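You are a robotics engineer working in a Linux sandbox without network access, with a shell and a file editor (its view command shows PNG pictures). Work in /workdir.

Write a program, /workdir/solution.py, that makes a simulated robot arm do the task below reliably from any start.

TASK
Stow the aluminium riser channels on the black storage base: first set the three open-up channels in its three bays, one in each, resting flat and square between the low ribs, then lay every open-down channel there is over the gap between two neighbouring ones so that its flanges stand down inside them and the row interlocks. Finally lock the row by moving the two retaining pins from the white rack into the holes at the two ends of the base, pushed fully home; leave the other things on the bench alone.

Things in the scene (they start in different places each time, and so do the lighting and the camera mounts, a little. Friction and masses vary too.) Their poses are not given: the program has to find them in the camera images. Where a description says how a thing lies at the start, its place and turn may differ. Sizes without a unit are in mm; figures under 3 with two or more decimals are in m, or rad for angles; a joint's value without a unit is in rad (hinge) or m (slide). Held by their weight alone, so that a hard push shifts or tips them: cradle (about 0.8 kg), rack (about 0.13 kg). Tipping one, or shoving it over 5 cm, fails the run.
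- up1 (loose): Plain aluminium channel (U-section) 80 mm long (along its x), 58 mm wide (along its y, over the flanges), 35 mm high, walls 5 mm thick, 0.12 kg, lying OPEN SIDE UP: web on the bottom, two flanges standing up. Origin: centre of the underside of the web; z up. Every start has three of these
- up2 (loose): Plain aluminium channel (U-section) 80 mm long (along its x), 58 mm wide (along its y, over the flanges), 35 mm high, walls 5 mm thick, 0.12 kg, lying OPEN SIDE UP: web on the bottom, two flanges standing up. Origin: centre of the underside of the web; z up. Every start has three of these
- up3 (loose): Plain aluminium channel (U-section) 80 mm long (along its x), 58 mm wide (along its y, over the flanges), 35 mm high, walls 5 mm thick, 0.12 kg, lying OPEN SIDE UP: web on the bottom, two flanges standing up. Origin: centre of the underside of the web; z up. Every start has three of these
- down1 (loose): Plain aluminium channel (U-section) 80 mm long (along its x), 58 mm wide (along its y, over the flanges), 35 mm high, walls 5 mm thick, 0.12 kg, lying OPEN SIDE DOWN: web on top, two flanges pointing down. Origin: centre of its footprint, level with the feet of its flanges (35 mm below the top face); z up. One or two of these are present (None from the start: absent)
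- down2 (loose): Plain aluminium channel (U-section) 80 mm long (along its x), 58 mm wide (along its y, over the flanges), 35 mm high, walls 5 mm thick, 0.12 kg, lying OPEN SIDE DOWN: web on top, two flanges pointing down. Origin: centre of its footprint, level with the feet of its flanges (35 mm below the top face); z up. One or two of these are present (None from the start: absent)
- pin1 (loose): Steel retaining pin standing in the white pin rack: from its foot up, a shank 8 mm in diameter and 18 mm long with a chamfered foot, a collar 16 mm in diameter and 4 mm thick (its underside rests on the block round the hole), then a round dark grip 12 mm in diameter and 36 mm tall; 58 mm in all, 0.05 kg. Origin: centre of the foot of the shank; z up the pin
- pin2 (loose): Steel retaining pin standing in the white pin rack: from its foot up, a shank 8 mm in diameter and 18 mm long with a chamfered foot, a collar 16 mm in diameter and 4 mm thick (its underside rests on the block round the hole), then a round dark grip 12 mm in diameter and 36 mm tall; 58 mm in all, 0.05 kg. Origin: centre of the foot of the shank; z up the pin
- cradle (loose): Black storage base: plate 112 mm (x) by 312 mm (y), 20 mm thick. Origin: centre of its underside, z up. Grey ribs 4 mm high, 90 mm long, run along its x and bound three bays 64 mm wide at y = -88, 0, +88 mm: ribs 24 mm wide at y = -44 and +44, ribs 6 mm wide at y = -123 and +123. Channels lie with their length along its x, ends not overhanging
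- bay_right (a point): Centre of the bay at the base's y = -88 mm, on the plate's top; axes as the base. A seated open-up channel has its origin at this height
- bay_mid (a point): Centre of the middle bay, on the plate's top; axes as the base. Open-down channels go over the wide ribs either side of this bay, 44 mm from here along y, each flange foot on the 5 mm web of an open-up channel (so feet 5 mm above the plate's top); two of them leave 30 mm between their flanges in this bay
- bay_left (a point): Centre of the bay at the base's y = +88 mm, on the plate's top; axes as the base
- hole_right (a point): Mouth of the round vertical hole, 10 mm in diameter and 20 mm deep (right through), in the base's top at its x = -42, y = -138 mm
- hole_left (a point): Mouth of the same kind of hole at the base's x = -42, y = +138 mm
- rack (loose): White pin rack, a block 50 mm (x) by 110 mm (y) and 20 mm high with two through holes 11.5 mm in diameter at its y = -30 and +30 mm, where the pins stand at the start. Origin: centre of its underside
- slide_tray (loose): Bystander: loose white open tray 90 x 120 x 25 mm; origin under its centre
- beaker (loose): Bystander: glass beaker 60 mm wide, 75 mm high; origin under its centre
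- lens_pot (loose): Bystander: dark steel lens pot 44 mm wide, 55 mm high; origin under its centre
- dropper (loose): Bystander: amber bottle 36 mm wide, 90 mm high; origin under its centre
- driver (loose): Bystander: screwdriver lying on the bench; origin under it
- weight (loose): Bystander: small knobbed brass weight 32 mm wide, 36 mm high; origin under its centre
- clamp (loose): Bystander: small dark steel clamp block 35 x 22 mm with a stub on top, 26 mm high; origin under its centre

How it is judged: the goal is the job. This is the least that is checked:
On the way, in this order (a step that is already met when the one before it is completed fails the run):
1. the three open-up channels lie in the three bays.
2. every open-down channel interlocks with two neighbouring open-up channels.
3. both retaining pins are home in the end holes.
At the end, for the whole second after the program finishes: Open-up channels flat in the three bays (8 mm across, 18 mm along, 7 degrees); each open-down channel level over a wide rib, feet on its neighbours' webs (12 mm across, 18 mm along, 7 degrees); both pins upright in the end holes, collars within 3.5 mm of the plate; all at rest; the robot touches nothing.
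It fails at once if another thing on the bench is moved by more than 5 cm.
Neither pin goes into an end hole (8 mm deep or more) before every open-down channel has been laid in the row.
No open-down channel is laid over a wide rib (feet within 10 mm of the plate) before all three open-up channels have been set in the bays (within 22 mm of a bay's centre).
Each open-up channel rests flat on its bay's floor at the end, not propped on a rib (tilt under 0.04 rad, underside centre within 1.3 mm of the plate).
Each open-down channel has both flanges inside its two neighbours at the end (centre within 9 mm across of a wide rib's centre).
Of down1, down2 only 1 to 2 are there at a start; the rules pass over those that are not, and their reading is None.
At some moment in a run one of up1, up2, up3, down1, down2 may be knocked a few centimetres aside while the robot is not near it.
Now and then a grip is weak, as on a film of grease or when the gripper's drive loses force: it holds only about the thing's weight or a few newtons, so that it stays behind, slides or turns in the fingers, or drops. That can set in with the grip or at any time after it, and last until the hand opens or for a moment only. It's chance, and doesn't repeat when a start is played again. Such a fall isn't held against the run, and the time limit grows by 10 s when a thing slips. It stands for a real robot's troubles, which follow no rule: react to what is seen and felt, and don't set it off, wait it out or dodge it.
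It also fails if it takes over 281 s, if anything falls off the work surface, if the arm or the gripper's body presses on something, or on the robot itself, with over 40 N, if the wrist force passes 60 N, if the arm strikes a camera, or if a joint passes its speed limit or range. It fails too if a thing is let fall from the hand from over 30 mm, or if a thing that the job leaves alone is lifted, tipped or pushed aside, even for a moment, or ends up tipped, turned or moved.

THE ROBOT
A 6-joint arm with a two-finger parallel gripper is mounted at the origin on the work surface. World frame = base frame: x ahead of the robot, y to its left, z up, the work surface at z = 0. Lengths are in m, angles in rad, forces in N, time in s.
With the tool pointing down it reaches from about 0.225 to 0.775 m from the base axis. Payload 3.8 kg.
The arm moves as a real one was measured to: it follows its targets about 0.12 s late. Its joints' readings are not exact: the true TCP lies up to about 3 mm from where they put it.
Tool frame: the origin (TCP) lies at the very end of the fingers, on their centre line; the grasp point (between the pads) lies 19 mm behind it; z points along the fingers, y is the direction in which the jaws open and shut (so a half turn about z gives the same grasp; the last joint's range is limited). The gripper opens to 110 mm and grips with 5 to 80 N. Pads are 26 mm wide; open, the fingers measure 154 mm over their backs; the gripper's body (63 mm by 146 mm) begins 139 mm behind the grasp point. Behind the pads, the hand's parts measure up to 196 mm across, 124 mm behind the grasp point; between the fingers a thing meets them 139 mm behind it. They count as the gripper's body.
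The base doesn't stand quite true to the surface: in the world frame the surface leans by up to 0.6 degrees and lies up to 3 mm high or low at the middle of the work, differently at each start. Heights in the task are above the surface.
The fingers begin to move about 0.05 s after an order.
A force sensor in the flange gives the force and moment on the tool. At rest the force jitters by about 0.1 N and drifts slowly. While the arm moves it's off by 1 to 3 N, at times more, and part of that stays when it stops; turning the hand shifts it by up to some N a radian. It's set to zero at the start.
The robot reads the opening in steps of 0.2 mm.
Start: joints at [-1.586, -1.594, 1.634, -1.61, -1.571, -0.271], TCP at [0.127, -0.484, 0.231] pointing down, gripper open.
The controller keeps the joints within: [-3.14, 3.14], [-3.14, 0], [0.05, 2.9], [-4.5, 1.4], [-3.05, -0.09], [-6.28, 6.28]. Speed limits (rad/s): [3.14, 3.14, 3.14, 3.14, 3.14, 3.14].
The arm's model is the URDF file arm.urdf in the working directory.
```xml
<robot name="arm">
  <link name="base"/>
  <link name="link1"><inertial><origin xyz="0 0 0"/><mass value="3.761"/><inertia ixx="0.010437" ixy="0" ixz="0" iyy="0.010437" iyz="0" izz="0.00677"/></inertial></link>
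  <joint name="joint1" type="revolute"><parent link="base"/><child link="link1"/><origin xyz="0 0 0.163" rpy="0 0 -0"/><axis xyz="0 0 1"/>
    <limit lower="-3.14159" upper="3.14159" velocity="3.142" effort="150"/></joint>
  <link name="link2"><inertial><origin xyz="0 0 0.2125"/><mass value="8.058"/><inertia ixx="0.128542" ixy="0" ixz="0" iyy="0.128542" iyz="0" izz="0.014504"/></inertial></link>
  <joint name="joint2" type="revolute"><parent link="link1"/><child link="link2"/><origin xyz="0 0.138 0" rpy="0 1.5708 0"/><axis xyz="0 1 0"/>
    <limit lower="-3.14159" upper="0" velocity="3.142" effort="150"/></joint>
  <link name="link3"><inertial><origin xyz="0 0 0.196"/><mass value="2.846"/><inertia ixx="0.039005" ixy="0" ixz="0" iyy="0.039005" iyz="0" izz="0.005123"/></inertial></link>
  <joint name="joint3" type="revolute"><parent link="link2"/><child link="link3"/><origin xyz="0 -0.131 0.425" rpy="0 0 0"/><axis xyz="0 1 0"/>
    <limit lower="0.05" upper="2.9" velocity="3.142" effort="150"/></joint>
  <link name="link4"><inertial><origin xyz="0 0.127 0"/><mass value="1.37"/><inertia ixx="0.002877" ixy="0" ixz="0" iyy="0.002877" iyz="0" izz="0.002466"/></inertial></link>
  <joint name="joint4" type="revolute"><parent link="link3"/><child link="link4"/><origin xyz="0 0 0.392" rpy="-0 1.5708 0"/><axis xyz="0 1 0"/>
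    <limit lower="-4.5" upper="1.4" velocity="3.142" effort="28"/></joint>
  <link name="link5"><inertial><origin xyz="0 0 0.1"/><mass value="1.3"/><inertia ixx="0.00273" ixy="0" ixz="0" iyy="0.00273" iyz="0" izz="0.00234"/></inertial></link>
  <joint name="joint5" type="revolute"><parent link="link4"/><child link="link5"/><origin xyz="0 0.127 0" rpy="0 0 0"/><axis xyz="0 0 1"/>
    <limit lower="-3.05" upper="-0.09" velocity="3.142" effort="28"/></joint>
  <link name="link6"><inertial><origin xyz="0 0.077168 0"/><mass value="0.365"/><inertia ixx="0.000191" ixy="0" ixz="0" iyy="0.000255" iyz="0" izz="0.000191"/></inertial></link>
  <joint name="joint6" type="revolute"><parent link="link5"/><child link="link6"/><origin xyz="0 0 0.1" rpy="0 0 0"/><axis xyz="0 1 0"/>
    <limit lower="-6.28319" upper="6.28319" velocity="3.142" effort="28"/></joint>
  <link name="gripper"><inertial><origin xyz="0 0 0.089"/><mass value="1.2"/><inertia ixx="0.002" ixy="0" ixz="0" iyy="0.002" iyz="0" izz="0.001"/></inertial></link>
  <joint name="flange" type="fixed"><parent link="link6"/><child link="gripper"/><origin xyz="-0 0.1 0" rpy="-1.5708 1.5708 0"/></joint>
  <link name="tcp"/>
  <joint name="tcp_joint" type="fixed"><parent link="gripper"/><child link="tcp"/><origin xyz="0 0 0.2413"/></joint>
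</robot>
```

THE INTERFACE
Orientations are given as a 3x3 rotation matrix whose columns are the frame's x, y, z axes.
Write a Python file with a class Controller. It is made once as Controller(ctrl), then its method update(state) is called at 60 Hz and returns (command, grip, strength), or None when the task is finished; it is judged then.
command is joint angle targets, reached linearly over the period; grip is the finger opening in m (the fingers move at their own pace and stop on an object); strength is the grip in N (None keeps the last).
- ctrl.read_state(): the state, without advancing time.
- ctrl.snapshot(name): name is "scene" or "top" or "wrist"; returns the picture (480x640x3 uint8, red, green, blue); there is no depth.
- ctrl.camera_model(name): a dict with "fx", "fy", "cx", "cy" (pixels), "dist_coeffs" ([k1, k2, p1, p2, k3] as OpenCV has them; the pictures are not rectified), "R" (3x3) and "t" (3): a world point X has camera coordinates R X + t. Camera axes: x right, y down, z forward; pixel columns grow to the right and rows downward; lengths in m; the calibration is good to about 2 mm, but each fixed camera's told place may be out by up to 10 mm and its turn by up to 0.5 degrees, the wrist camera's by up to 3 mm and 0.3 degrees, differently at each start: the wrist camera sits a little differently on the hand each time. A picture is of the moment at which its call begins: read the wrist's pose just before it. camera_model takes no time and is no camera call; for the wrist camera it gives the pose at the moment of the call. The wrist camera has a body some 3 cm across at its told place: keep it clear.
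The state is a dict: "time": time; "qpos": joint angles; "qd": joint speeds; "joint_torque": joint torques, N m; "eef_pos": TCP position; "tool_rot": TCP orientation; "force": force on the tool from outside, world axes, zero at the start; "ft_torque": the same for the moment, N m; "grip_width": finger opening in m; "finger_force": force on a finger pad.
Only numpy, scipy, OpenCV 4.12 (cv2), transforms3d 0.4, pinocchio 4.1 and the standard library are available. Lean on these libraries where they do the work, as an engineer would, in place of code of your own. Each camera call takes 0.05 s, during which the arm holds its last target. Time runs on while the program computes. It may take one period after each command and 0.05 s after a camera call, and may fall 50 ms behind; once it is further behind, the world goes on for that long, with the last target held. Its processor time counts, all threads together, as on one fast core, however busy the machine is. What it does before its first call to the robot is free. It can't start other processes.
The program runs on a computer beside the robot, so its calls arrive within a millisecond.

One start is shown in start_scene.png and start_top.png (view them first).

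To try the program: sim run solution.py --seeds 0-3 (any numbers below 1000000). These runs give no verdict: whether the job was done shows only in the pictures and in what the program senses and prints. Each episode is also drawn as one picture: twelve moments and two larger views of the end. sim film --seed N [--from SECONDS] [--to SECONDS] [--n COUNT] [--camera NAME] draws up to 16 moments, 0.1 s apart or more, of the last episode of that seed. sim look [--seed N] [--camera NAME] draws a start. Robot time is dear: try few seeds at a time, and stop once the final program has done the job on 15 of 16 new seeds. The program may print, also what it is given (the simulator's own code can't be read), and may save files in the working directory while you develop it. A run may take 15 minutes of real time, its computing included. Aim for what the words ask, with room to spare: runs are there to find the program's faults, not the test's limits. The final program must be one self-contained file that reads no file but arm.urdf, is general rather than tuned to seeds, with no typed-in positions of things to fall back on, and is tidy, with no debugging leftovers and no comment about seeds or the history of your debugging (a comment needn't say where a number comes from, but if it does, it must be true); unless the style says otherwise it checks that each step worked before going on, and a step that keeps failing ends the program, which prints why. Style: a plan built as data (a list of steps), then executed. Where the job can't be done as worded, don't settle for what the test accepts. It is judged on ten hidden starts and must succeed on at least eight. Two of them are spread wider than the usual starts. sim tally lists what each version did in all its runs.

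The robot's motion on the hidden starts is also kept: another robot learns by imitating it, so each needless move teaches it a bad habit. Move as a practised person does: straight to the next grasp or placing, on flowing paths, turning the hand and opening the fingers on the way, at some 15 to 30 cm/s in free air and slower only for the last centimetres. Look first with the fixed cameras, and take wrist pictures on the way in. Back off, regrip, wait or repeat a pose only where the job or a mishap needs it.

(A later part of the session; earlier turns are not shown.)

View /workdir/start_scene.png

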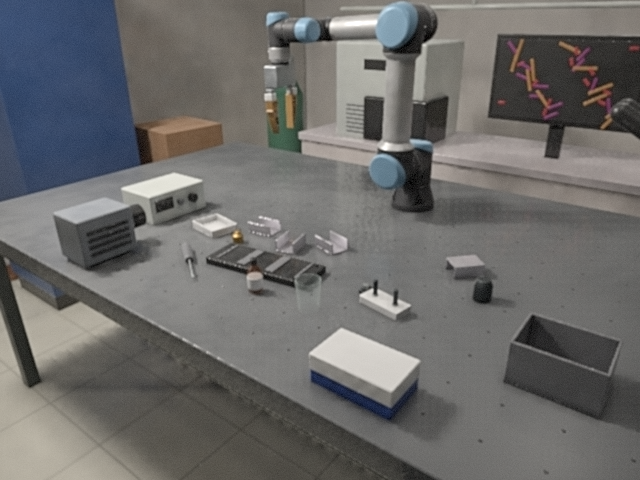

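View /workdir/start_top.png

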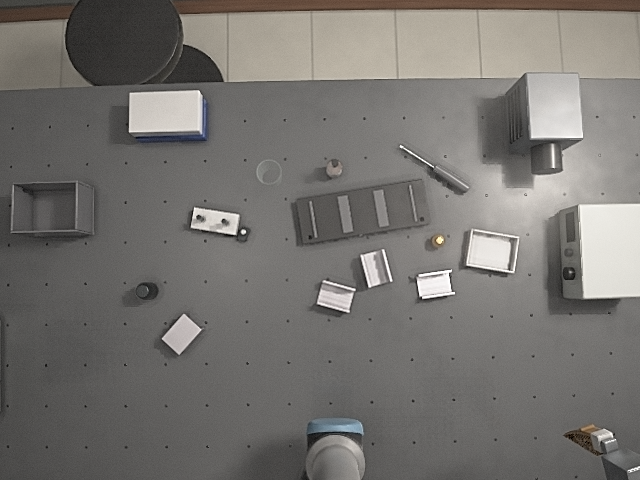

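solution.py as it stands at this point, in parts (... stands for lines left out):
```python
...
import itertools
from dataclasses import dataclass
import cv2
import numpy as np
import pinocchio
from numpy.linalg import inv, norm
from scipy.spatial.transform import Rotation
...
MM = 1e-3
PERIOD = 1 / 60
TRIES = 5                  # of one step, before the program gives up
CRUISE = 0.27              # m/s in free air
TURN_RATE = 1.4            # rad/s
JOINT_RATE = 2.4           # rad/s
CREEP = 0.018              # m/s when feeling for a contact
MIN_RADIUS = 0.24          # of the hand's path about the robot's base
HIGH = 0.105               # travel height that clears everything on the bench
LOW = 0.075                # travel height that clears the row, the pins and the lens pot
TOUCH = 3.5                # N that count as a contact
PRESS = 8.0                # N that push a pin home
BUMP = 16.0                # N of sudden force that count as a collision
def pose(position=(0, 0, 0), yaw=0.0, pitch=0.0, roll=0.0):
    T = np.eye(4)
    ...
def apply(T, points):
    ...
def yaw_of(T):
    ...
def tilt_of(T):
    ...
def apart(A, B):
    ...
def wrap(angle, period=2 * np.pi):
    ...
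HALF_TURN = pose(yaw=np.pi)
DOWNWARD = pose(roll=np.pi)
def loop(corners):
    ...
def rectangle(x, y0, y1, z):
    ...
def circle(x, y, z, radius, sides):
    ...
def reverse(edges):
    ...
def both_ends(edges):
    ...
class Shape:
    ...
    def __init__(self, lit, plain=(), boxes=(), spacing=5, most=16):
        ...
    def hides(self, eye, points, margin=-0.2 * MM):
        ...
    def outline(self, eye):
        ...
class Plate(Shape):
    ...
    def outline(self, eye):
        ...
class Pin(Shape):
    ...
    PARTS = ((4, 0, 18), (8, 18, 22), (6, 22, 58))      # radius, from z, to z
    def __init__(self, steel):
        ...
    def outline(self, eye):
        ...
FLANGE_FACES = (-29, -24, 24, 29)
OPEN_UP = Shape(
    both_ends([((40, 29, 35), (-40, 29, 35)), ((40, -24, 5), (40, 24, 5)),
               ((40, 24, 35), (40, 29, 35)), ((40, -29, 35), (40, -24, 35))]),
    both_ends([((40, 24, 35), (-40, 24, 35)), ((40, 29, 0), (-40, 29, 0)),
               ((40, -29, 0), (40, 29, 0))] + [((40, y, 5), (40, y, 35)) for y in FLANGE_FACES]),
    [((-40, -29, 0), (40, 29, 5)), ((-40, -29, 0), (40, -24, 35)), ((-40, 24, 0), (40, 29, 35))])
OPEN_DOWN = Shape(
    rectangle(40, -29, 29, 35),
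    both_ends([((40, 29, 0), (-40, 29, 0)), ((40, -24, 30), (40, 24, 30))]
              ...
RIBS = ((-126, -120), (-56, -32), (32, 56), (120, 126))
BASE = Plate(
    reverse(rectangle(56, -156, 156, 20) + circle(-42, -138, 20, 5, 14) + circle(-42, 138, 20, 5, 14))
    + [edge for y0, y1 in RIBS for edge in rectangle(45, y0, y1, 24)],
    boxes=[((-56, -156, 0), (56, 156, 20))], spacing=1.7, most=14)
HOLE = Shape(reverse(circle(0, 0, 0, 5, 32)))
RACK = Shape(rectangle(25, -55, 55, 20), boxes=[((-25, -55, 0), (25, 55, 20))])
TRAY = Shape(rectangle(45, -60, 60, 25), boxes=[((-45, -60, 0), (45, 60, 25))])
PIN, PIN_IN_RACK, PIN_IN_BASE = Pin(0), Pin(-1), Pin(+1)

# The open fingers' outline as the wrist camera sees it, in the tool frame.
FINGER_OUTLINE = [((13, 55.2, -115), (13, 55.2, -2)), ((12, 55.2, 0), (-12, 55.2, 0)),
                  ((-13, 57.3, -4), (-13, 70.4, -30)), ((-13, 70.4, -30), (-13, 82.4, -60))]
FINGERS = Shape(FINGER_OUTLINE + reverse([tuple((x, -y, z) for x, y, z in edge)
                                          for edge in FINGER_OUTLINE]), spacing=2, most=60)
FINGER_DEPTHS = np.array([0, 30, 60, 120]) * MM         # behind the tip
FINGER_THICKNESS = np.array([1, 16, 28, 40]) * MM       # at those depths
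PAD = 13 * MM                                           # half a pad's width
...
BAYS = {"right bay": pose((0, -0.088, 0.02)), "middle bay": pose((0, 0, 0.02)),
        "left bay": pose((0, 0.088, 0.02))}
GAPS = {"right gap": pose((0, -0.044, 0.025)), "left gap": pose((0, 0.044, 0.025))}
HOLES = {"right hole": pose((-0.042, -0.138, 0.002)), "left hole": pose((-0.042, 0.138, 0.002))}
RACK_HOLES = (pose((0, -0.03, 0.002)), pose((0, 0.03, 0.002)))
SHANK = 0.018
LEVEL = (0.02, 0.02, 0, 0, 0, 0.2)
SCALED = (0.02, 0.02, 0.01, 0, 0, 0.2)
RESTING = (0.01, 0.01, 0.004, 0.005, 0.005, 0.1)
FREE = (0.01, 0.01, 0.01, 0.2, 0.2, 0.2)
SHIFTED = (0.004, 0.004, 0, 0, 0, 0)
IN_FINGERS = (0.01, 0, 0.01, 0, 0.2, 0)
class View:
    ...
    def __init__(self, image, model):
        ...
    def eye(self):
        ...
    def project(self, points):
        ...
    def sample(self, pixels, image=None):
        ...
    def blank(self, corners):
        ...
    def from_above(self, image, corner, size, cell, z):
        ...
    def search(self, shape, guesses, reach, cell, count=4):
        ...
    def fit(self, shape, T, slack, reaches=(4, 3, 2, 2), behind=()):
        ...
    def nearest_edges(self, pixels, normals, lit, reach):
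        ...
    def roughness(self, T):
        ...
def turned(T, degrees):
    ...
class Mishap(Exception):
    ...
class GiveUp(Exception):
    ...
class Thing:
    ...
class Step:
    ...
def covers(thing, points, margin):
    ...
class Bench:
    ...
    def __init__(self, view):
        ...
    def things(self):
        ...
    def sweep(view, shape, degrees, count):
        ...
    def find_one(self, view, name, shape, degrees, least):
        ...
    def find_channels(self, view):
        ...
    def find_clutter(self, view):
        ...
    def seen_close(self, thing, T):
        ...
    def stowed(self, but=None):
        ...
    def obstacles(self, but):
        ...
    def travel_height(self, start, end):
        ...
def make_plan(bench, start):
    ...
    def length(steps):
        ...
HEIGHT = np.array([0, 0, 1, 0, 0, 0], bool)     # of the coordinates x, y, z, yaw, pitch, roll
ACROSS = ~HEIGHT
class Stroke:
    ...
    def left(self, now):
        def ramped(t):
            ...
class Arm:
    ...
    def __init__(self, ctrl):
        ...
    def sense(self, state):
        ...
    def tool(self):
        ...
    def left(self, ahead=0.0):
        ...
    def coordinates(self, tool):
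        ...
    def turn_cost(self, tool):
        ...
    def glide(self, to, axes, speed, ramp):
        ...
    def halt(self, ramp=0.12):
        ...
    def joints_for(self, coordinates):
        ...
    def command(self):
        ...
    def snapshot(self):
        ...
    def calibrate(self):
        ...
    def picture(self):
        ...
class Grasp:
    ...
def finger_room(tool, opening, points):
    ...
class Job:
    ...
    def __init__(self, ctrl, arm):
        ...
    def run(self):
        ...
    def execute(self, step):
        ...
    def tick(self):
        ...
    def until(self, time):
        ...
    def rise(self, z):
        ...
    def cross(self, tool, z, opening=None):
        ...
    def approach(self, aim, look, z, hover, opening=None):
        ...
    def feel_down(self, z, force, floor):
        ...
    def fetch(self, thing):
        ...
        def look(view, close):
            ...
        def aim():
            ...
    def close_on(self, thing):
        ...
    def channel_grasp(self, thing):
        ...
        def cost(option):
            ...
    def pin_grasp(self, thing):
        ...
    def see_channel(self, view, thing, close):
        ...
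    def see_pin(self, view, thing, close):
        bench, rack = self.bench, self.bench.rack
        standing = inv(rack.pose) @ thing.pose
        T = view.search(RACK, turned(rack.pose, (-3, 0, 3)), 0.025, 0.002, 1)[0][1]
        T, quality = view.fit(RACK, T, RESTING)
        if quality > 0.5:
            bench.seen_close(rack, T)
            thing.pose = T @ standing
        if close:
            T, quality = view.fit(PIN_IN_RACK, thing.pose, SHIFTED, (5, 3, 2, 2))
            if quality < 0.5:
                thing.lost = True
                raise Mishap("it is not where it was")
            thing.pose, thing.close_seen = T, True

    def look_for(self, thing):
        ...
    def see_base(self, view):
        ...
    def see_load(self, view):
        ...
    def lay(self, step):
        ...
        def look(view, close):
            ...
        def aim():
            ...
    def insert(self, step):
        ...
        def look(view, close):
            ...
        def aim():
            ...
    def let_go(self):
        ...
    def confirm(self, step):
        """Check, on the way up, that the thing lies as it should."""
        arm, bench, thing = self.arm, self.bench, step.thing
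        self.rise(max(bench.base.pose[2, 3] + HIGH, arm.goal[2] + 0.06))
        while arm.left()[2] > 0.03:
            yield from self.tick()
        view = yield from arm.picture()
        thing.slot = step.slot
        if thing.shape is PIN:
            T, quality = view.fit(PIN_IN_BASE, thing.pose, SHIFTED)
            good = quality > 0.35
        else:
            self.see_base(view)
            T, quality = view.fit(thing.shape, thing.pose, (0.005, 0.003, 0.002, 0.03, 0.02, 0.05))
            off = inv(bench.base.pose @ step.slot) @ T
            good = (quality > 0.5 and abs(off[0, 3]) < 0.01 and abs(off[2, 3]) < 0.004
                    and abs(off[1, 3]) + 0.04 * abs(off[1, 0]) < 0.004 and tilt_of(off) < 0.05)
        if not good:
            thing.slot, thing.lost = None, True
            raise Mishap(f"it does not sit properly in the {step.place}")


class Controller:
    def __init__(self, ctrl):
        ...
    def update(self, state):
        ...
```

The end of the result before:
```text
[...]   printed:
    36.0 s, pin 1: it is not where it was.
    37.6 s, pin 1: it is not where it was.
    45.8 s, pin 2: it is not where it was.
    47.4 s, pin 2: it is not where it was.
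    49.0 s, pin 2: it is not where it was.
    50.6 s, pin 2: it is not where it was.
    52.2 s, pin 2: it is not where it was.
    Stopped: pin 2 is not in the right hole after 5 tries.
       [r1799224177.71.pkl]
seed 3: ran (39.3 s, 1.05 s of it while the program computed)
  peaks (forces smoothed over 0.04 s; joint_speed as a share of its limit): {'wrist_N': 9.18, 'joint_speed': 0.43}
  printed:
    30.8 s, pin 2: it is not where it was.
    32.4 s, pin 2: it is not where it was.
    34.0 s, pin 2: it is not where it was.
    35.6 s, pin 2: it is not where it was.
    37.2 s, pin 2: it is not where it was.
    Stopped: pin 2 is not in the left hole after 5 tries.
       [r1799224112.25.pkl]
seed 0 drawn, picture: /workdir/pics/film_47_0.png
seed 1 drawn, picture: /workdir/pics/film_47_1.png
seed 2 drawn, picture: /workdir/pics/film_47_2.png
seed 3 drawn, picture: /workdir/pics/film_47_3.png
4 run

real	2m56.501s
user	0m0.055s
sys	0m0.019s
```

```bash
cd /workdir; cat > an.py <<'E'
import solution as S
from solution import *
import pickle,glob,sys
np.set_printoptions(precision=1,suppress=True,linewidth=170)
def load(f): return pickle.load(open(glob.glob('data/r*%s*.pkl'%f)[0],'rb'))
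def view(L,i):
    p=L['pics'][i];v=View(p['im'],p['m']);v.T=p['T'];v.tool=p['tool'];v.clear=p['clear'].astype(np.float32);return v
def over(v,shape,T,half=None,k=1,extra=()):
    im=cv2.resize(v.rgb,None,fx=k,fy=k,interpolation=cv2.INTER_CUBIC)
    for shape,T in [(shape,T)]+list(extra):
      p,_,l=shape.outline(apply(inv(T),v.eye));U=v.project(apply(T,p));ok=v.sample(U,v.clear)>.5
      for u,a,o in zip(U,l,ok): cv2.circle(im,tuple(np.rint((u+.5)*k-.5).astype(int).tolist()),1 if k>1.5 else 0,((0,255,0) if a else (255,0,0)) if o else (0,0,255),-1)
    if half: im=cv2.getRectSubPix(im,(2*half*k,2*half*k),tuple((U.mean(0)*k).tolist()))
    return im[:,:,::-1]
def grid(ims,n,f):
    ims=list(ims)+[ims[0]*0]*(-len(ims)%n);cv2.imwrite(f,np.vstack([np.hstack(ims[i:i+n]) for i in range(0,len(ims),n)]))
def dump(L,t0=0,t1=999):
    ev=[(L['pics'][i]['t'],'pic%d %s %s %s yaw %.2f tilt %s d=%s q=%.2f'%(i,n,c,B[:3,3]*1e3,np.degrees(yaw_of(B)),np.degrees(B[:2,2]),(inv(A)@B)[:3,3]*1e3,q)) for i,n,c,A,B,q in L['fits'] if i>1]+L['out']
    for t,s in sorted(ev,key=lambda e:e[0]):
        if t0<=t<=t1: print('%.1f'%t,s)
if __name__=='__main__': dump(load(sys.argv[1]),*map(float,sys.argv[2:]))
E
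python3 an.py 4177.71; cat > t6.py <<'E'
from an import *
ims=[]
for f in ('4108.22','4119.58','4177.71','4112.25'):
    L=load(f)
    for i,n,c,A,B,q in [x for x in L['fits'] if x[1] in('PIN_IN_RACK','HOLE','PIN_IN_BASE')][:6 if f=='4177.71' else 2]:
        ims.append(cv2.putText(over(view(L,i),getattr(S,n),B,40,6).copy(),'%.2f'%q,(5,25),0,1,(0,255,255),2))
grid(ims,4,'m0.png')
E
python3 t6.py
```

View /workdir/m0.png

```text
3.5 pic2 OPEN_UP see_channel [ 427.4 -162.6   -1.1] yaw 51.73 tilt [-0.1 -0. ] d=[ 0.7 -1.2 -1.1] q=0.82
3.5 pic2 OPEN_UP see_channel [ 431.5 -189.1   -0.1] yaw 141.66 tilt [ 0. -0.] d=[-0.3 -2.  -0.1] q=0.38
3.5 pic2 OPEN_UP see_channel [ 385.5 -130.3    0.6] yaw 51.72 tilt [ 0. -0.] d=[-0.6 -2.4  0.6] q=0.42
4.0 pic3 OPEN_UP see_channel [ 427.5 -162.8   -3.2] yaw 51.76 tilt [-0.1 -0.1] d=[-0.1 -0.1 -2.1] q=0.89
6.2 pic4 OPEN_UP see_load [ 563.8 -157.8   73.6] yaw 3.84 tilt [-0.6 -0. ] d=[ 0.3  0.  -0.4] q=0.67
6.2 pic4 OPEN_UP see_load [ 567.3 -157.6   62.3] yaw 3.84 tilt [-27.3  -1.8] d=[ -1.1  -0.  -12.3] q=0.45
6.2 pic4 OPEN_UP see_load [ 563.8 -157.8   73.6] yaw 3.84 tilt [-0.6 -0. ] d=[ 0.2  0.  -0.4] q=0.67
6.2 pic4 OPEN_UP see_load [ 563.8 -157.8   73.8] yaw 3.84 tilt [-0.5 -0. ] d=[ 0.2  0.  -0.2] q=0.69
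6.2 pic4 OPEN_UP see_load [ 563.3 -157.9   75.3] yaw 3.84 tilt [0.7 0. ] d=[-0.6  0.   1.3] q=0.63
6.2 pic4 OPEN_UP see_load [ 558.1 -158.2   86.1] yaw 3.85 tilt [26.8  1.8] d=[-9.7 -0.   9. ] q=0.19
6.2 pic4 OPEN_UP see_load [ 566.8 -157.6   63.5] yaw 3.84 tilt [-28.7  -1.9] d=[ 1.3 -0.  -5.4] q=0.41
6.2 pic4 OPEN_UP see_load [ 565.6 -157.7   68.4] yaw 3.84 tilt [-4.5 -0.3] d=[ 2.1 -0.  -0. ] q=0.57
6.2 pic4 OPEN_UP see_load [ 563.8 -157.8   73.6] yaw 3.84 tilt [-0.6 -0. ] d=[0.3 0.  5.6] q=0.69
6.2 pic4 OPEN_UP see_load [ 563.4 -157.9   75. ] yaw 3.84 tilt [0.6 0. ] d=[-1.5  0.   6.8] q=0.63
6.2 pic4 OPEN_UP see_load [ 559.6 -158.1   76.9] yaw 3.85 tilt [21.7  1.5] d=[-7.1  0.   6.6] q=0.10
6.2 pic4 OPEN_UP see_load [ 567.2 -157.6   62.5] yaw 3.84 tilt [-27.4  -1.9] d=[ 3.6 -0.  -1. ] q=0.42
6.2 pic4 OPEN_UP see_load [ 568.1 -157.5   61. ] yaw 3.84 tilt [-12.8  -0.9] d=[ 4.3 -0.  -1.9] q=0.51
6.2 pic4 OPEN_UP see_load [ 563.9 -157.8   73.5] yaw 3.84 tilt [-0.6 -0. ] d=[ 0.3  0.  11.5] q=0.69
6.2 pic4 OPEN_UP see_load [ 563.3 -157.9   71.7] yaw 3.84 tilt [4.2 0.3] d=[-2.2  0.   9.5] q=0.36
6.2 pic4 OPEN_UP see_load [ 561.7 -158.    66.7] yaw 3.85 tilt [17.6  1.2] d=[-3.5  0.   3.7] q=0.10
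6.2 pic4 OPEN_UP see_load [ 567.3 -157.6   62.2] yaw 3.84 tilt [-27.2  -1.8] d=[ 5.9 -0.   4.3] q=0.42
6.2 pic4 OPEN_UP see_load [ 568.5 -157.5   59.5] yaw 3.84 tilt [-17.3  -1.2] d=[ 5.6 -0.   2.5] q=0.48
6.2 pic4 OPEN_UP see_load [ 565.1 -157.7   67.3] yaw 3.84 tilt [-0.5 -0. ] d=[ 1.6 -0.  11.3] q=0.40
6.2 pic4 OPEN_UP see_load [ 561.7 -158.    68.5] yaw 3.85 tilt [11.   0.7] d=[-4.3  0.  11.9] q=0.31
6.2 pic4 OPEN_UP see_load [ 560.8 -158.    60.8] yaw 3.85 tilt [16.9  1.1] d=[-4.4 -0.   3.4] q=0.25
6.2 pic4 BASE see_base [604.3 -68.8  -0.2] yaw -6.14 tilt [-0.1 -0.2] d=[-1.4  0.3  0.9] q=0.76
6.6 pic5 OPEN_UP see_load [ 594.2 -156.5   66.6] yaw -6.48 tilt [-0.2 -0.1] d=[-0.3  0.   0.5] q=0.70
6.6 pic5 OPEN_UP see_load [ 597.8 -156.9   54.6] yaw -6.53 tilt [-26.    2.9] d=[ -1.4  -0.  -11.8] q=0.46
6.6 pic5 OPEN_UP see_load [ 594.2 -156.5   66.7] yaw -6.48 tilt [-0.2 -0.1] d=[-0.2  0.   0.7] q=0.69
6.6 pic5 OPEN_UP see_load [ 594.2 -156.5   66.6] yaw -6.48 tilt [-0.2 -0.1] d=[-0.3  0.   0.6] q=0.70
6.6 pic5 OPEN_UP see_load [ 594.2 -156.5   66.6] yaw -6.48 tilt [-0.2 -0.1] d=[-0.5  0.   0.5] q=0.70
6.6 pic5 OPEN_UP see_load [ 589.3 -155.9   77.3] yaw -6.42 tilt [26.5 -3.1] d=[-9.2 -0.   8.4] q=0.18
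6.6 pic5 OPEN_UP see_load [ 596.1 -156.7   59. ] yaw -6.55 tilt [-31.2   3.4] d=[ 1.1 -0.  -1.6] q=0.44
6.6 pic5 OPEN_UP see_load [ 598.  -156.9   54.9] yaw -6.50 tilt [-11.6   1.2] d=[ 2.5  0.  -5.7] q=0.52
6.6 pic5 OPEN_UP see_load [ 594.2 -156.5   66.5] yaw -6.48 tilt [-0.2 -0.1] d=[-0.3  0.   6.5] q=0.70
6.6 pic5 OPEN_UP see_load [ 594.2 -156.5   66.7] yaw -6.48 tilt [-0.2 -0.1] d=[-1.6  0.   6.4] q=0.69
6.6 pic5 OPEN_UP see_load [ 592.  -156.2   70.6] yaw -6.43 tilt [22.  -2.6] d=[-6.5 -0.   8.8] q=0.11
6.6 pic5 OPEN_UP see_load [ 596.3 -156.7   58.4] yaw -6.55 tilt [-30.8   3.4] d=[ 3.4 -0.   3.3] q=0.43
6.6 pic5 OPEN_UP see_load [ 598.1 -156.9   54.7] yaw -6.50 tilt [-11.6   1.2] d=[ 3.7 -0.  -0. ] q=0.52
6.6 pic5 OPEN_UP see_load [ 594.2 -156.5   66.4] yaw -6.48 tilt [-0.2 -0.1] d=[-0.3  0.  12.4] q=0.70
6.6 pic5 OPEN_UP see_load [ 593.1 -156.3   62.2] yaw -6.47 tilt [ 7.4 -0.9] d=[-3.   0.   7.7] q=0.39
6.6 pic5 OPEN_UP see_load [ 592.2 -156.2   57.9] yaw -6.44 tilt [18.2 -2.2] d=[-3.6  0.   2.7] q=0.10
6.6 pic5 OPEN_UP see_load [ 596.4 -156.7   58. ] yaw -6.55 tilt [-30.5   3.4] d=[5.7 0.  8.5] q=0.43
6.6 pic5 OPEN_UP see_load [ 598.2 -156.9   54.5] yaw -6.50 tilt [-11.9   1.2] d=[ 5.  -0.   5.6] q=0.52
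6.6 pic5 OPEN_UP see_load [ 598.9 -157.    46.3] yaw -6.49 tilt [-4.3  0.4] d=[ 4.4 -0.  -1.8] q=0.32
6.6 pic5 OPEN_UP see_load [ 594.  -156.4   53.2] yaw -6.46 tilt [ 9.7 -1.2] d=[-1.5 -0.   5. ] q=0.42
6.6 pic5 OPEN_UP see_load [ 591.2 -156.1   51.4] yaw -6.43 tilt [23.7 -2.8] d=[-4.4 -0.   1.8] q=0.06
6.6 pic5 BASE see_base [604.  -69.1  -1.6] yaw -6.05 tilt [-0.1 -0.2] d=[-0.3 -0.3 -1.4] q=0.82
7.5 feel met=True z-floor=5.3
8.0 pic6 BASE see_base [603.9 -69.3  -0.3] yaw -6.10 tilt [-0.  -0.4] d=[-0.  -0.3  1.3] q=0.78
8.0 pic6 OPEN_UP confirm [ 594.6 -156.4   18.9] yaw -6.15 tilt [-0.2 -0.2] d=[ 0.   0.6 -0.2] q=0.85
9.1 pic7 OPEN_UP see_channel [470.9  40.4  -0.4] yaw 26.45 tilt [ 0. -0.] d=[ 0.   0.5 -0.3] q=0.72
9.1 pic7 OPEN_UP see_channel [477.7  27.   -1.3] yaw 26.15 tilt [0. 0.] d=[ 0.  -1.2 -1.1] q=0.42
9.1 pic7 OPEN_UP see_channel [517.1  43.8   0.8] yaw 83.72 tilt [ 0. -0.] d=[1.8 0.1 1. ] q=0.40
9.5 pic8 OPEN_UP see_channel [471.7  40.2  -1.5] yaw 26.05 tilt [ 0. -0.] d=[ 0.7 -0.5 -1.1] q=0.88
11.5 pic9 OPEN_UP see_load [573.5  24.2  76.5] yaw 2.88 tilt [ 1.2 -0.2] d=[-0.4  0.   1.6] q=0.75
11.5 pic9 BASE see_base [606.8 -68.   -1.9] yaw -6.31 tilt [-0.2 -0.4] d=[ 2.7  1.7 -1.6] q=0.76
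11.9 pic10 OPEN_UP see_load [614.3  18.7  66.3] yaw -6.03 tilt [ 0.3 -0.4] d=[ 0.   0.  -0.2] q=0.65
11.9 pic10 OPEN_UP see_load [617.1  18.4  56.5] yaw -6.28 tilt [-30.3   2.9] d=[ -1.3  -0.  -10.3] q=0.49
11.9 pic10 OPEN_UP see_load [614.5  18.7  65.7] yaw -6.03 tilt [ 0.2 -0.4] d=[ 0.1  0.  -0.8] q=0.65
11.9 pic10 OPEN_UP see_load [614.3  18.7  66.3] yaw -6.03 tilt [ 0.6 -0.5] d=[ 0.   0.  -0.2] q=0.65
11.9 pic10 OPEN_UP see_load [613.7  18.7  68.1] yaw -6.02 tilt [ 1.7 -0.6] d=[-0.9  0.   1.5] q=0.69
11.9 pic10 OPEN_UP see_load [612.8  18.8  75.2] yaw -5.89 tilt [19.5 -2.4] d=[-4.7  0.   7.4] q=0.16
11.9 pic10 OPEN_UP see_load [617.1  18.4  56.4] yaw -6.28 tilt [-30.2   2.9] d=[ 1.   0.  -4.9] q=0.48
11.9 pic10 OPEN_UP see_load [618.7  18.3  53. ] yaw -6.12 tilt [-11.9   0.9] d=[ 2.9  0.  -8.2] q=0.49
11.9 pic10 OPEN_UP see_load [614.5  18.7  65.9] yaw -6.03 tilt [ 0.4 -0.4] d=[0.2 0.  5.4] q=0.65
11.9 pic10 OPEN_UP see_load [613.7  18.7  68. ] yaw -6.02 tilt [ 1.7 -0.6] d=[-2.   0.   7.3] q=0.69
11.9 pic10 OPEN_UP see_load [614.7  18.6  65.6] yaw -5.89 tilt [20.2 -2.5] d=[-1.6 -0.   4.9] q=0.09
11.9 pic10 OPEN_UP see_load [617.1  18.4  56.4] yaw -6.28 tilt [-30.1   2.9] d=[3.4 0.  0.6] q=0.48
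11.9 pic10 OPEN_UP see_load [618.8  18.3  52.9] yaw -6.12 tilt [-12.4   0.9] d=[ 4.1  0.  -2.5] q=0.50
11.9 pic10 OPEN_UP see_load [614.6  18.6  65.6] yaw -6.03 tilt [ 0.1 -0.4] d=[ 0.3  0.  11.1] q=0.66
11.9 pic10 OPEN_UP see_load [611.4  19.   61.1] yaw -5.94 tilt [13.3 -1.8] d=[-4.1  0.   5.9] q=0.38
11.9 pic10 OPEN_UP see_load [612.8  18.9  59. ] yaw -5.91 tilt [16.8 -2.1] d=[-3.1  0.   3.6] q=0.13
11.9 pic10 OPEN_UP see_load [613.5  18.8  56.2] yaw -6.19 tilt [-21.3   1.9] d=[2.3 0.  7.4] q=0.12
11.9 pic10 OPEN_UP see_load [612.  19.  57.] yaw -6.17 tilt [-18.3   1.6] d=[-0.6 -0.   8.8] q=0.14
11.9 pic10 OPEN_UP see_load [617.9  18.4  50.8] yaw -6.05 tilt [-2.3 -0.1] d=[3.6 0.  2.3] q=0.41
11.9 pic10 OPEN_UP see_load [617.4  18.5  50.9] yaw -6.03 tilt [-0.  -0.4] d=[ 2.6 -0.   3. ] q=0.41
11.9 pic10 OPEN_UP see_load [610.2  19.2  59.3] yaw -5.91 tilt [17.1 -2.2] d=[-8.   0.   8.4] q=0.41
11.9 pic10 BASE see_base [606.5 -68.6  -2.5] yaw -6.13 tilt [-0.2 -0.5] d=[-0.2 -0.6 -0.6] q=0.83
12.7 feel met=True z-floor=6.5
13.2 pic11 BASE see_base [606.4 -68.9  -1.4] yaw -6.14 tilt [-0.1 -0.6] d=[-0.1 -0.3  1.1] q=0.83
13.2 pic11 OPEN_UP confirm [615.7  19.3  19.9] yaw -6.33 tilt [ 0.1 -0.7] d=[-0.2  0.8  0.4] q=0.81
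14.8 pic12 OPEN_UP see_channel [440.  264.6   2. ] yaw 102.58 tilt [ 0.  -0.1] d=[-0.8  1.7  2.4] q=0.89
14.8 pic12 OPEN_UP see_channel [491.4 278.   -1. ] yaw 102.84 tilt [ 0. -0.] d=[-1.6  0.4 -0.5] q=0.43
14.8 pic12 OPEN_UP see_channel [420.7 242.1  -0.5] yaw -166.69 tilt [-0.  0.] d=[ 0.1 -2.6 -0.1] q=0.35
15.2 pic13 OPEN_UP see_channel [440.6 264.7   0.3] yaw 102.63 tilt [ 0.  -0.1] d=[ 0.  -0.6 -1.7] q=0.86
18.2 pic14 OPEN_UP see_load [589.  -33.2 103.4] yaw 166.19 tilt [-0.3 -0.5] d=[-0.2  0.  -0.2] q=0.77
18.2 pic14 BASE see_base [605.4 -69.6  -1.4] yaw -5.80 tilt [-0.2 -0.5] d=[-1.  -0.8 -0.1] q=0.76
18.7 pic15 OPEN_UP see_load [605.7 -69.8  70.1] yaw 174.16 tilt [-0.2 -0.5] d=[-0.2  0.  -0.4] q=0.84
18.7 pic15 BASE see_base [604.  -69.6  -2.2] yaw -6.07 tilt [-0.2 -0.5] d=[-1.4 -0.2 -0.7] q=0.78
19.5 feel met=True z-floor=6.5
20.0 pic16 BASE see_base [604.  -69.6  -0.9] yaw -6.08 tilt [-0.2 -0.6] d=[0.  0.  1.3] q=0.76
20.0 pic16 OPEN_UP confirm [604.5 -70.1  18.9] yaw -6.01 tilt [-0.3 -0.3] d=[ 0.6 -0.3 -0.2] q=0.87
22.0 pic17 OPEN_DOWN see_channel [533.4 384.5   3.3] yaw 21.49 tilt [-0. -0.] d=[-0.2  0.8  1.3] q=0.77
22.0 pic17 OPEN_DOWN see_channel [560.3 314.8   1.2] yaw 23.04 tilt [-0. -0.] d=[-1.8 -0.3 -0.8] q=0.22
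22.0 pic17 OPEN_DOWN see_channel [464.9 330.9   2.1] yaw 23.43 tilt [0. 0.] d=[1.4 0.5 0.1] q=0.10
22.4 pic18 OPEN_DOWN see_channel [533.4 383.7  -0.6] yaw 21.09 tilt [-0. -0.] d=[-0.4 -0.8 -3.9] q=0.93
25.5 pic19 OPEN_DOWN see_load [602.6  12.2 105.9] yaw -3.56 tilt [-1.4 -0.5] d=[ 0.9 -0.   1.9] q=0.80
25.5 pic19 BASE see_base [605.6 -69.8  -1.7] yaw -6.09 tilt [-0.3 -0.6] d=[ 1.6 -0.1 -0.8] q=0.76
25.9 pic20 OPEN_DOWN see_load [609.5 -25.9  96.8] yaw -6.07 tilt [-0.7 -0.5] d=[ 0.1 -0.   0.9] q=0.84
25.9 pic20 BASE see_base [604.8 -69.4  -2.1] yaw -6.05 tilt [-0.3 -0.5] d=[-0.8  0.3 -0.4] q=0.80
26.9 feel met=True z-floor=4.7
27.4 pic21 BASE see_base [604.7 -69.4  -1. ] yaw -6.07 tilt [-0.3 -0.5] d=[-0.1 -0.   1.1] q=0.84
27.4 pic21 OPEN_DOWN confirm [609.6 -26.2  23.5] yaw -5.90 tilt [-0.5 -0.1] d=[ 0.5 -0.3 -1. ] q=0.76
29.0 pic22 OPEN_DOWN see_channel [ 413.6 -328.6   -2.7] yaw 166.19 tilt [-0.1  0. ] d=[ 2.1  2.  -6. ] q=0.76
29.0 pic22 OPEN_DOWN see_channel [ 440.  -334.3    0.1] yaw 166.70 tilt [-0. -0.] d=[-0.2  1.2 -3.2] q=0.34
29.0 pic22 OPEN_DOWN see_channel [ 483.4 -359.7    3. ] yaw -103.09 tilt [-0. -0.] d=[ 0.7 -0.5 -0.3] q=0.19
29.4 pic23 OPEN_DOWN see_channel [ 413.  -327.6   -5.4] yaw 166.70 tilt [-0.1  0. ] d=[ 0.8 -0.9 -2.6] q=0.91
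32.1 pic24 OPEN_DOWN see_load [ 575.9 -141.7  105.1] yaw 172.99 tilt [-1.5 -0.3] d=[-0.4  0.   1.2] q=0.93
32.1 pic24 BASE see_base [603.8 -68.4  -1. ] yaw -5.98 tilt [-0.3 -0.4] d=[-1.   0.9  0.1] q=0.64
32.5 pic25 OPEN_DOWN see_load [ 599.  -113.2   96. ] yaw 173.97 tilt [-0.9 -0.4] d=[0.4 0.  0.2] q=0.91
32.5 pic25 BASE see_base [603.7 -69.5  -1.4] yaw -5.95 tilt [-0.3 -0.4] d=[ 0.1 -1.1 -0.5] q=0.76
33.5 feel met=True z-floor=4.4
34.0 pic26 BASE see_base [603.4 -69.7  -0.4] yaw -5.97 tilt [-0.3 -0.4] d=[-0.3 -0.2  1.1] q=0.69
34.0 pic26 OPEN_DOWN confirm [ 599.  -113.5   22.9] yaw -5.93 tilt [-0.5 -0.5] d=[ 0.4  0.1 -1.4] q=0.83
35.6 pic27 RACK see_pin [588.8 239.6   4.2] yaw 142.31 tilt [-0. -0.] d=[-0.3  0.1  6.9] q=0.92
36.0 pic28 RACK see_pin [588.6 238.8   4. ] yaw 141.97 tilt [-0. -0.] d=[-0.3  0.8 -0.2] q=0.95
36.0 pic28 PIN_IN_RACK see_pin [607.  262.5   6. ] yaw 141.97 tilt [-0. -0.] d=[ 0.  -0.1 -0. ] q=0.37
37.2 pic29 RACK see_pin [590.2 240.6   4.3] yaw 141.93 tilt [-0. -0.] d=[0.2 0.3 0.3] q=0.95
37.6 pic30 RACK see_pin [590.2 240.7   3.8] yaw 141.93 tilt [-0. -0.] d=[-1.1  1.5 -0.5] q=0.95
37.6 pic30 PIN_IN_RACK see_pin [607.5 262.3   5.8] yaw 141.93 tilt [-0. -0.] d=[-0.3  2.3 -0. ] q=0.48
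38.8 pic31 RACK see_pin [590.3 240.8   4.2] yaw 141.93 tilt [-0. -0.] d=[-0.  -0.1  0.5] q=0.95
39.2 pic32 RACK see_pin [590.3 240.8   3.9] yaw 141.94 tilt [-0. -0.] d=[ 0.   0.1 -0.4] q=0.95
39.2 pic32 PIN_IN_RACK see_pin [607.7 262.3   5.9] yaw 141.94 tilt [-0. -0.] d=[-0.5  2.3 -0. ] q=0.52
41.5 pic33 HOLE look [580.8  72.8  20.5] yaw 141.94 tilt [-0.3 -0.4] d=[0. 0. 0.] q=0.00
42.0 pic34 HOLE look [580.   72.9  20.5] yaw 141.94 tilt [-0.3 -0.4] d=[-0.1 -0.2  0. ] q=0.76
43.1 feel met=False z-floor=-0.1
44.1 feel met=False z-floor=-0.1
44.7 pic35 PIN_IN_BASE confirm [580.2  69.9  -1.4] yaw 141.94 tilt [-0.3 -0.4] d=[-2.   2.3  0. ] q=0.57
45.4 pic36 RACK see_pin [587.6 239.5   4.7] yaw 142.02 tilt [-0. -0.] d=[ 1.  -0.1  0.8] q=0.95
45.8 pic37 RACK see_pin [588.1 239.    2.5] yaw 141.94 tilt [-0.1 -0. ] d=[-0.7  0.1 -2.2] q=0.96
45.8 pic37 PIN_IN_RACK see_pin [568.6 215.2   4.8] yaw 141.11 tilt [-0. -0.] d=[-0.2 -1.1  0. ] q=0.46
47.0 pic38 RACK see_pin [588.2 238.9   2.9] yaw 141.95 tilt [-0.1 -0. ] d=[-0.1 -0.   0.4] q=0.97
47.4 pic39 RACK see_pin [588.1 238.8   2.3] yaw 141.93 tilt [-0.1 -0. ] d=[ 0.   0.1 -0.6] q=0.97
47.4 pic39 PIN_IN_RACK see_pin [569.2 215.4   4.6] yaw 141.10 tilt [-0.1 -0. ] d=[-0.4 -1.7 -0. ] q=0.42
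48.6 pic40 RACK see_pin [588.2 238.9   3. ] yaw 141.97 tilt [-0.1 -0. ] d=[ 0.  -0.1  0.6] q=0.97
49.0 pic41 RACK see_pin [588.1 238.9   2.4] yaw 141.97 tilt [-0.2 -0. ] d=[ 0.   0.1 -0.6] q=0.97
49.0 pic41 PIN_IN_RACK see_pin [569.1 215.4   4.6] yaw 141.14 tilt [-0.2 -0. ] d=[-0.3 -1.6 -0. ] q=0.41
50.2 pic42 RACK see_pin [588.2 238.9   3. ] yaw 141.97 tilt [-0.2 -0. ] d=[-0.  -0.1  0.6] q=0.97
50.6 pic43 RACK see_pin [588.2 238.9   2.3] yaw 141.97 tilt [-0.2 -0.1] d=[ 0.   0.1 -0.6] q=0.97
50.6 pic43 PIN_IN_RACK see_pin [569.3 215.3   4.6] yaw 141.14 tilt [-0.2 -0. ] d=[-0.5 -1.7 -0. ] q=0.41
51.8 pic44 RACK see_pin [588.2 238.9   2.9] yaw 141.98 tilt [-0.3 -0.1] d=[-0.  -0.1  0.6] q=0.97
52.2 pic45 RACK see_pin [588.2 238.9   2.4] yaw 141.97 tilt [-0.3 -0.1] d=[ 0.   0.1 -0.6] q=0.97
52.2 pic45 PIN_IN_RACK see_pin [569.4 215.3   4.6] yaw 141.14 tilt [-0.3 -0. ] d=[-0.6 -1.7 -0. ] q=0.43
```

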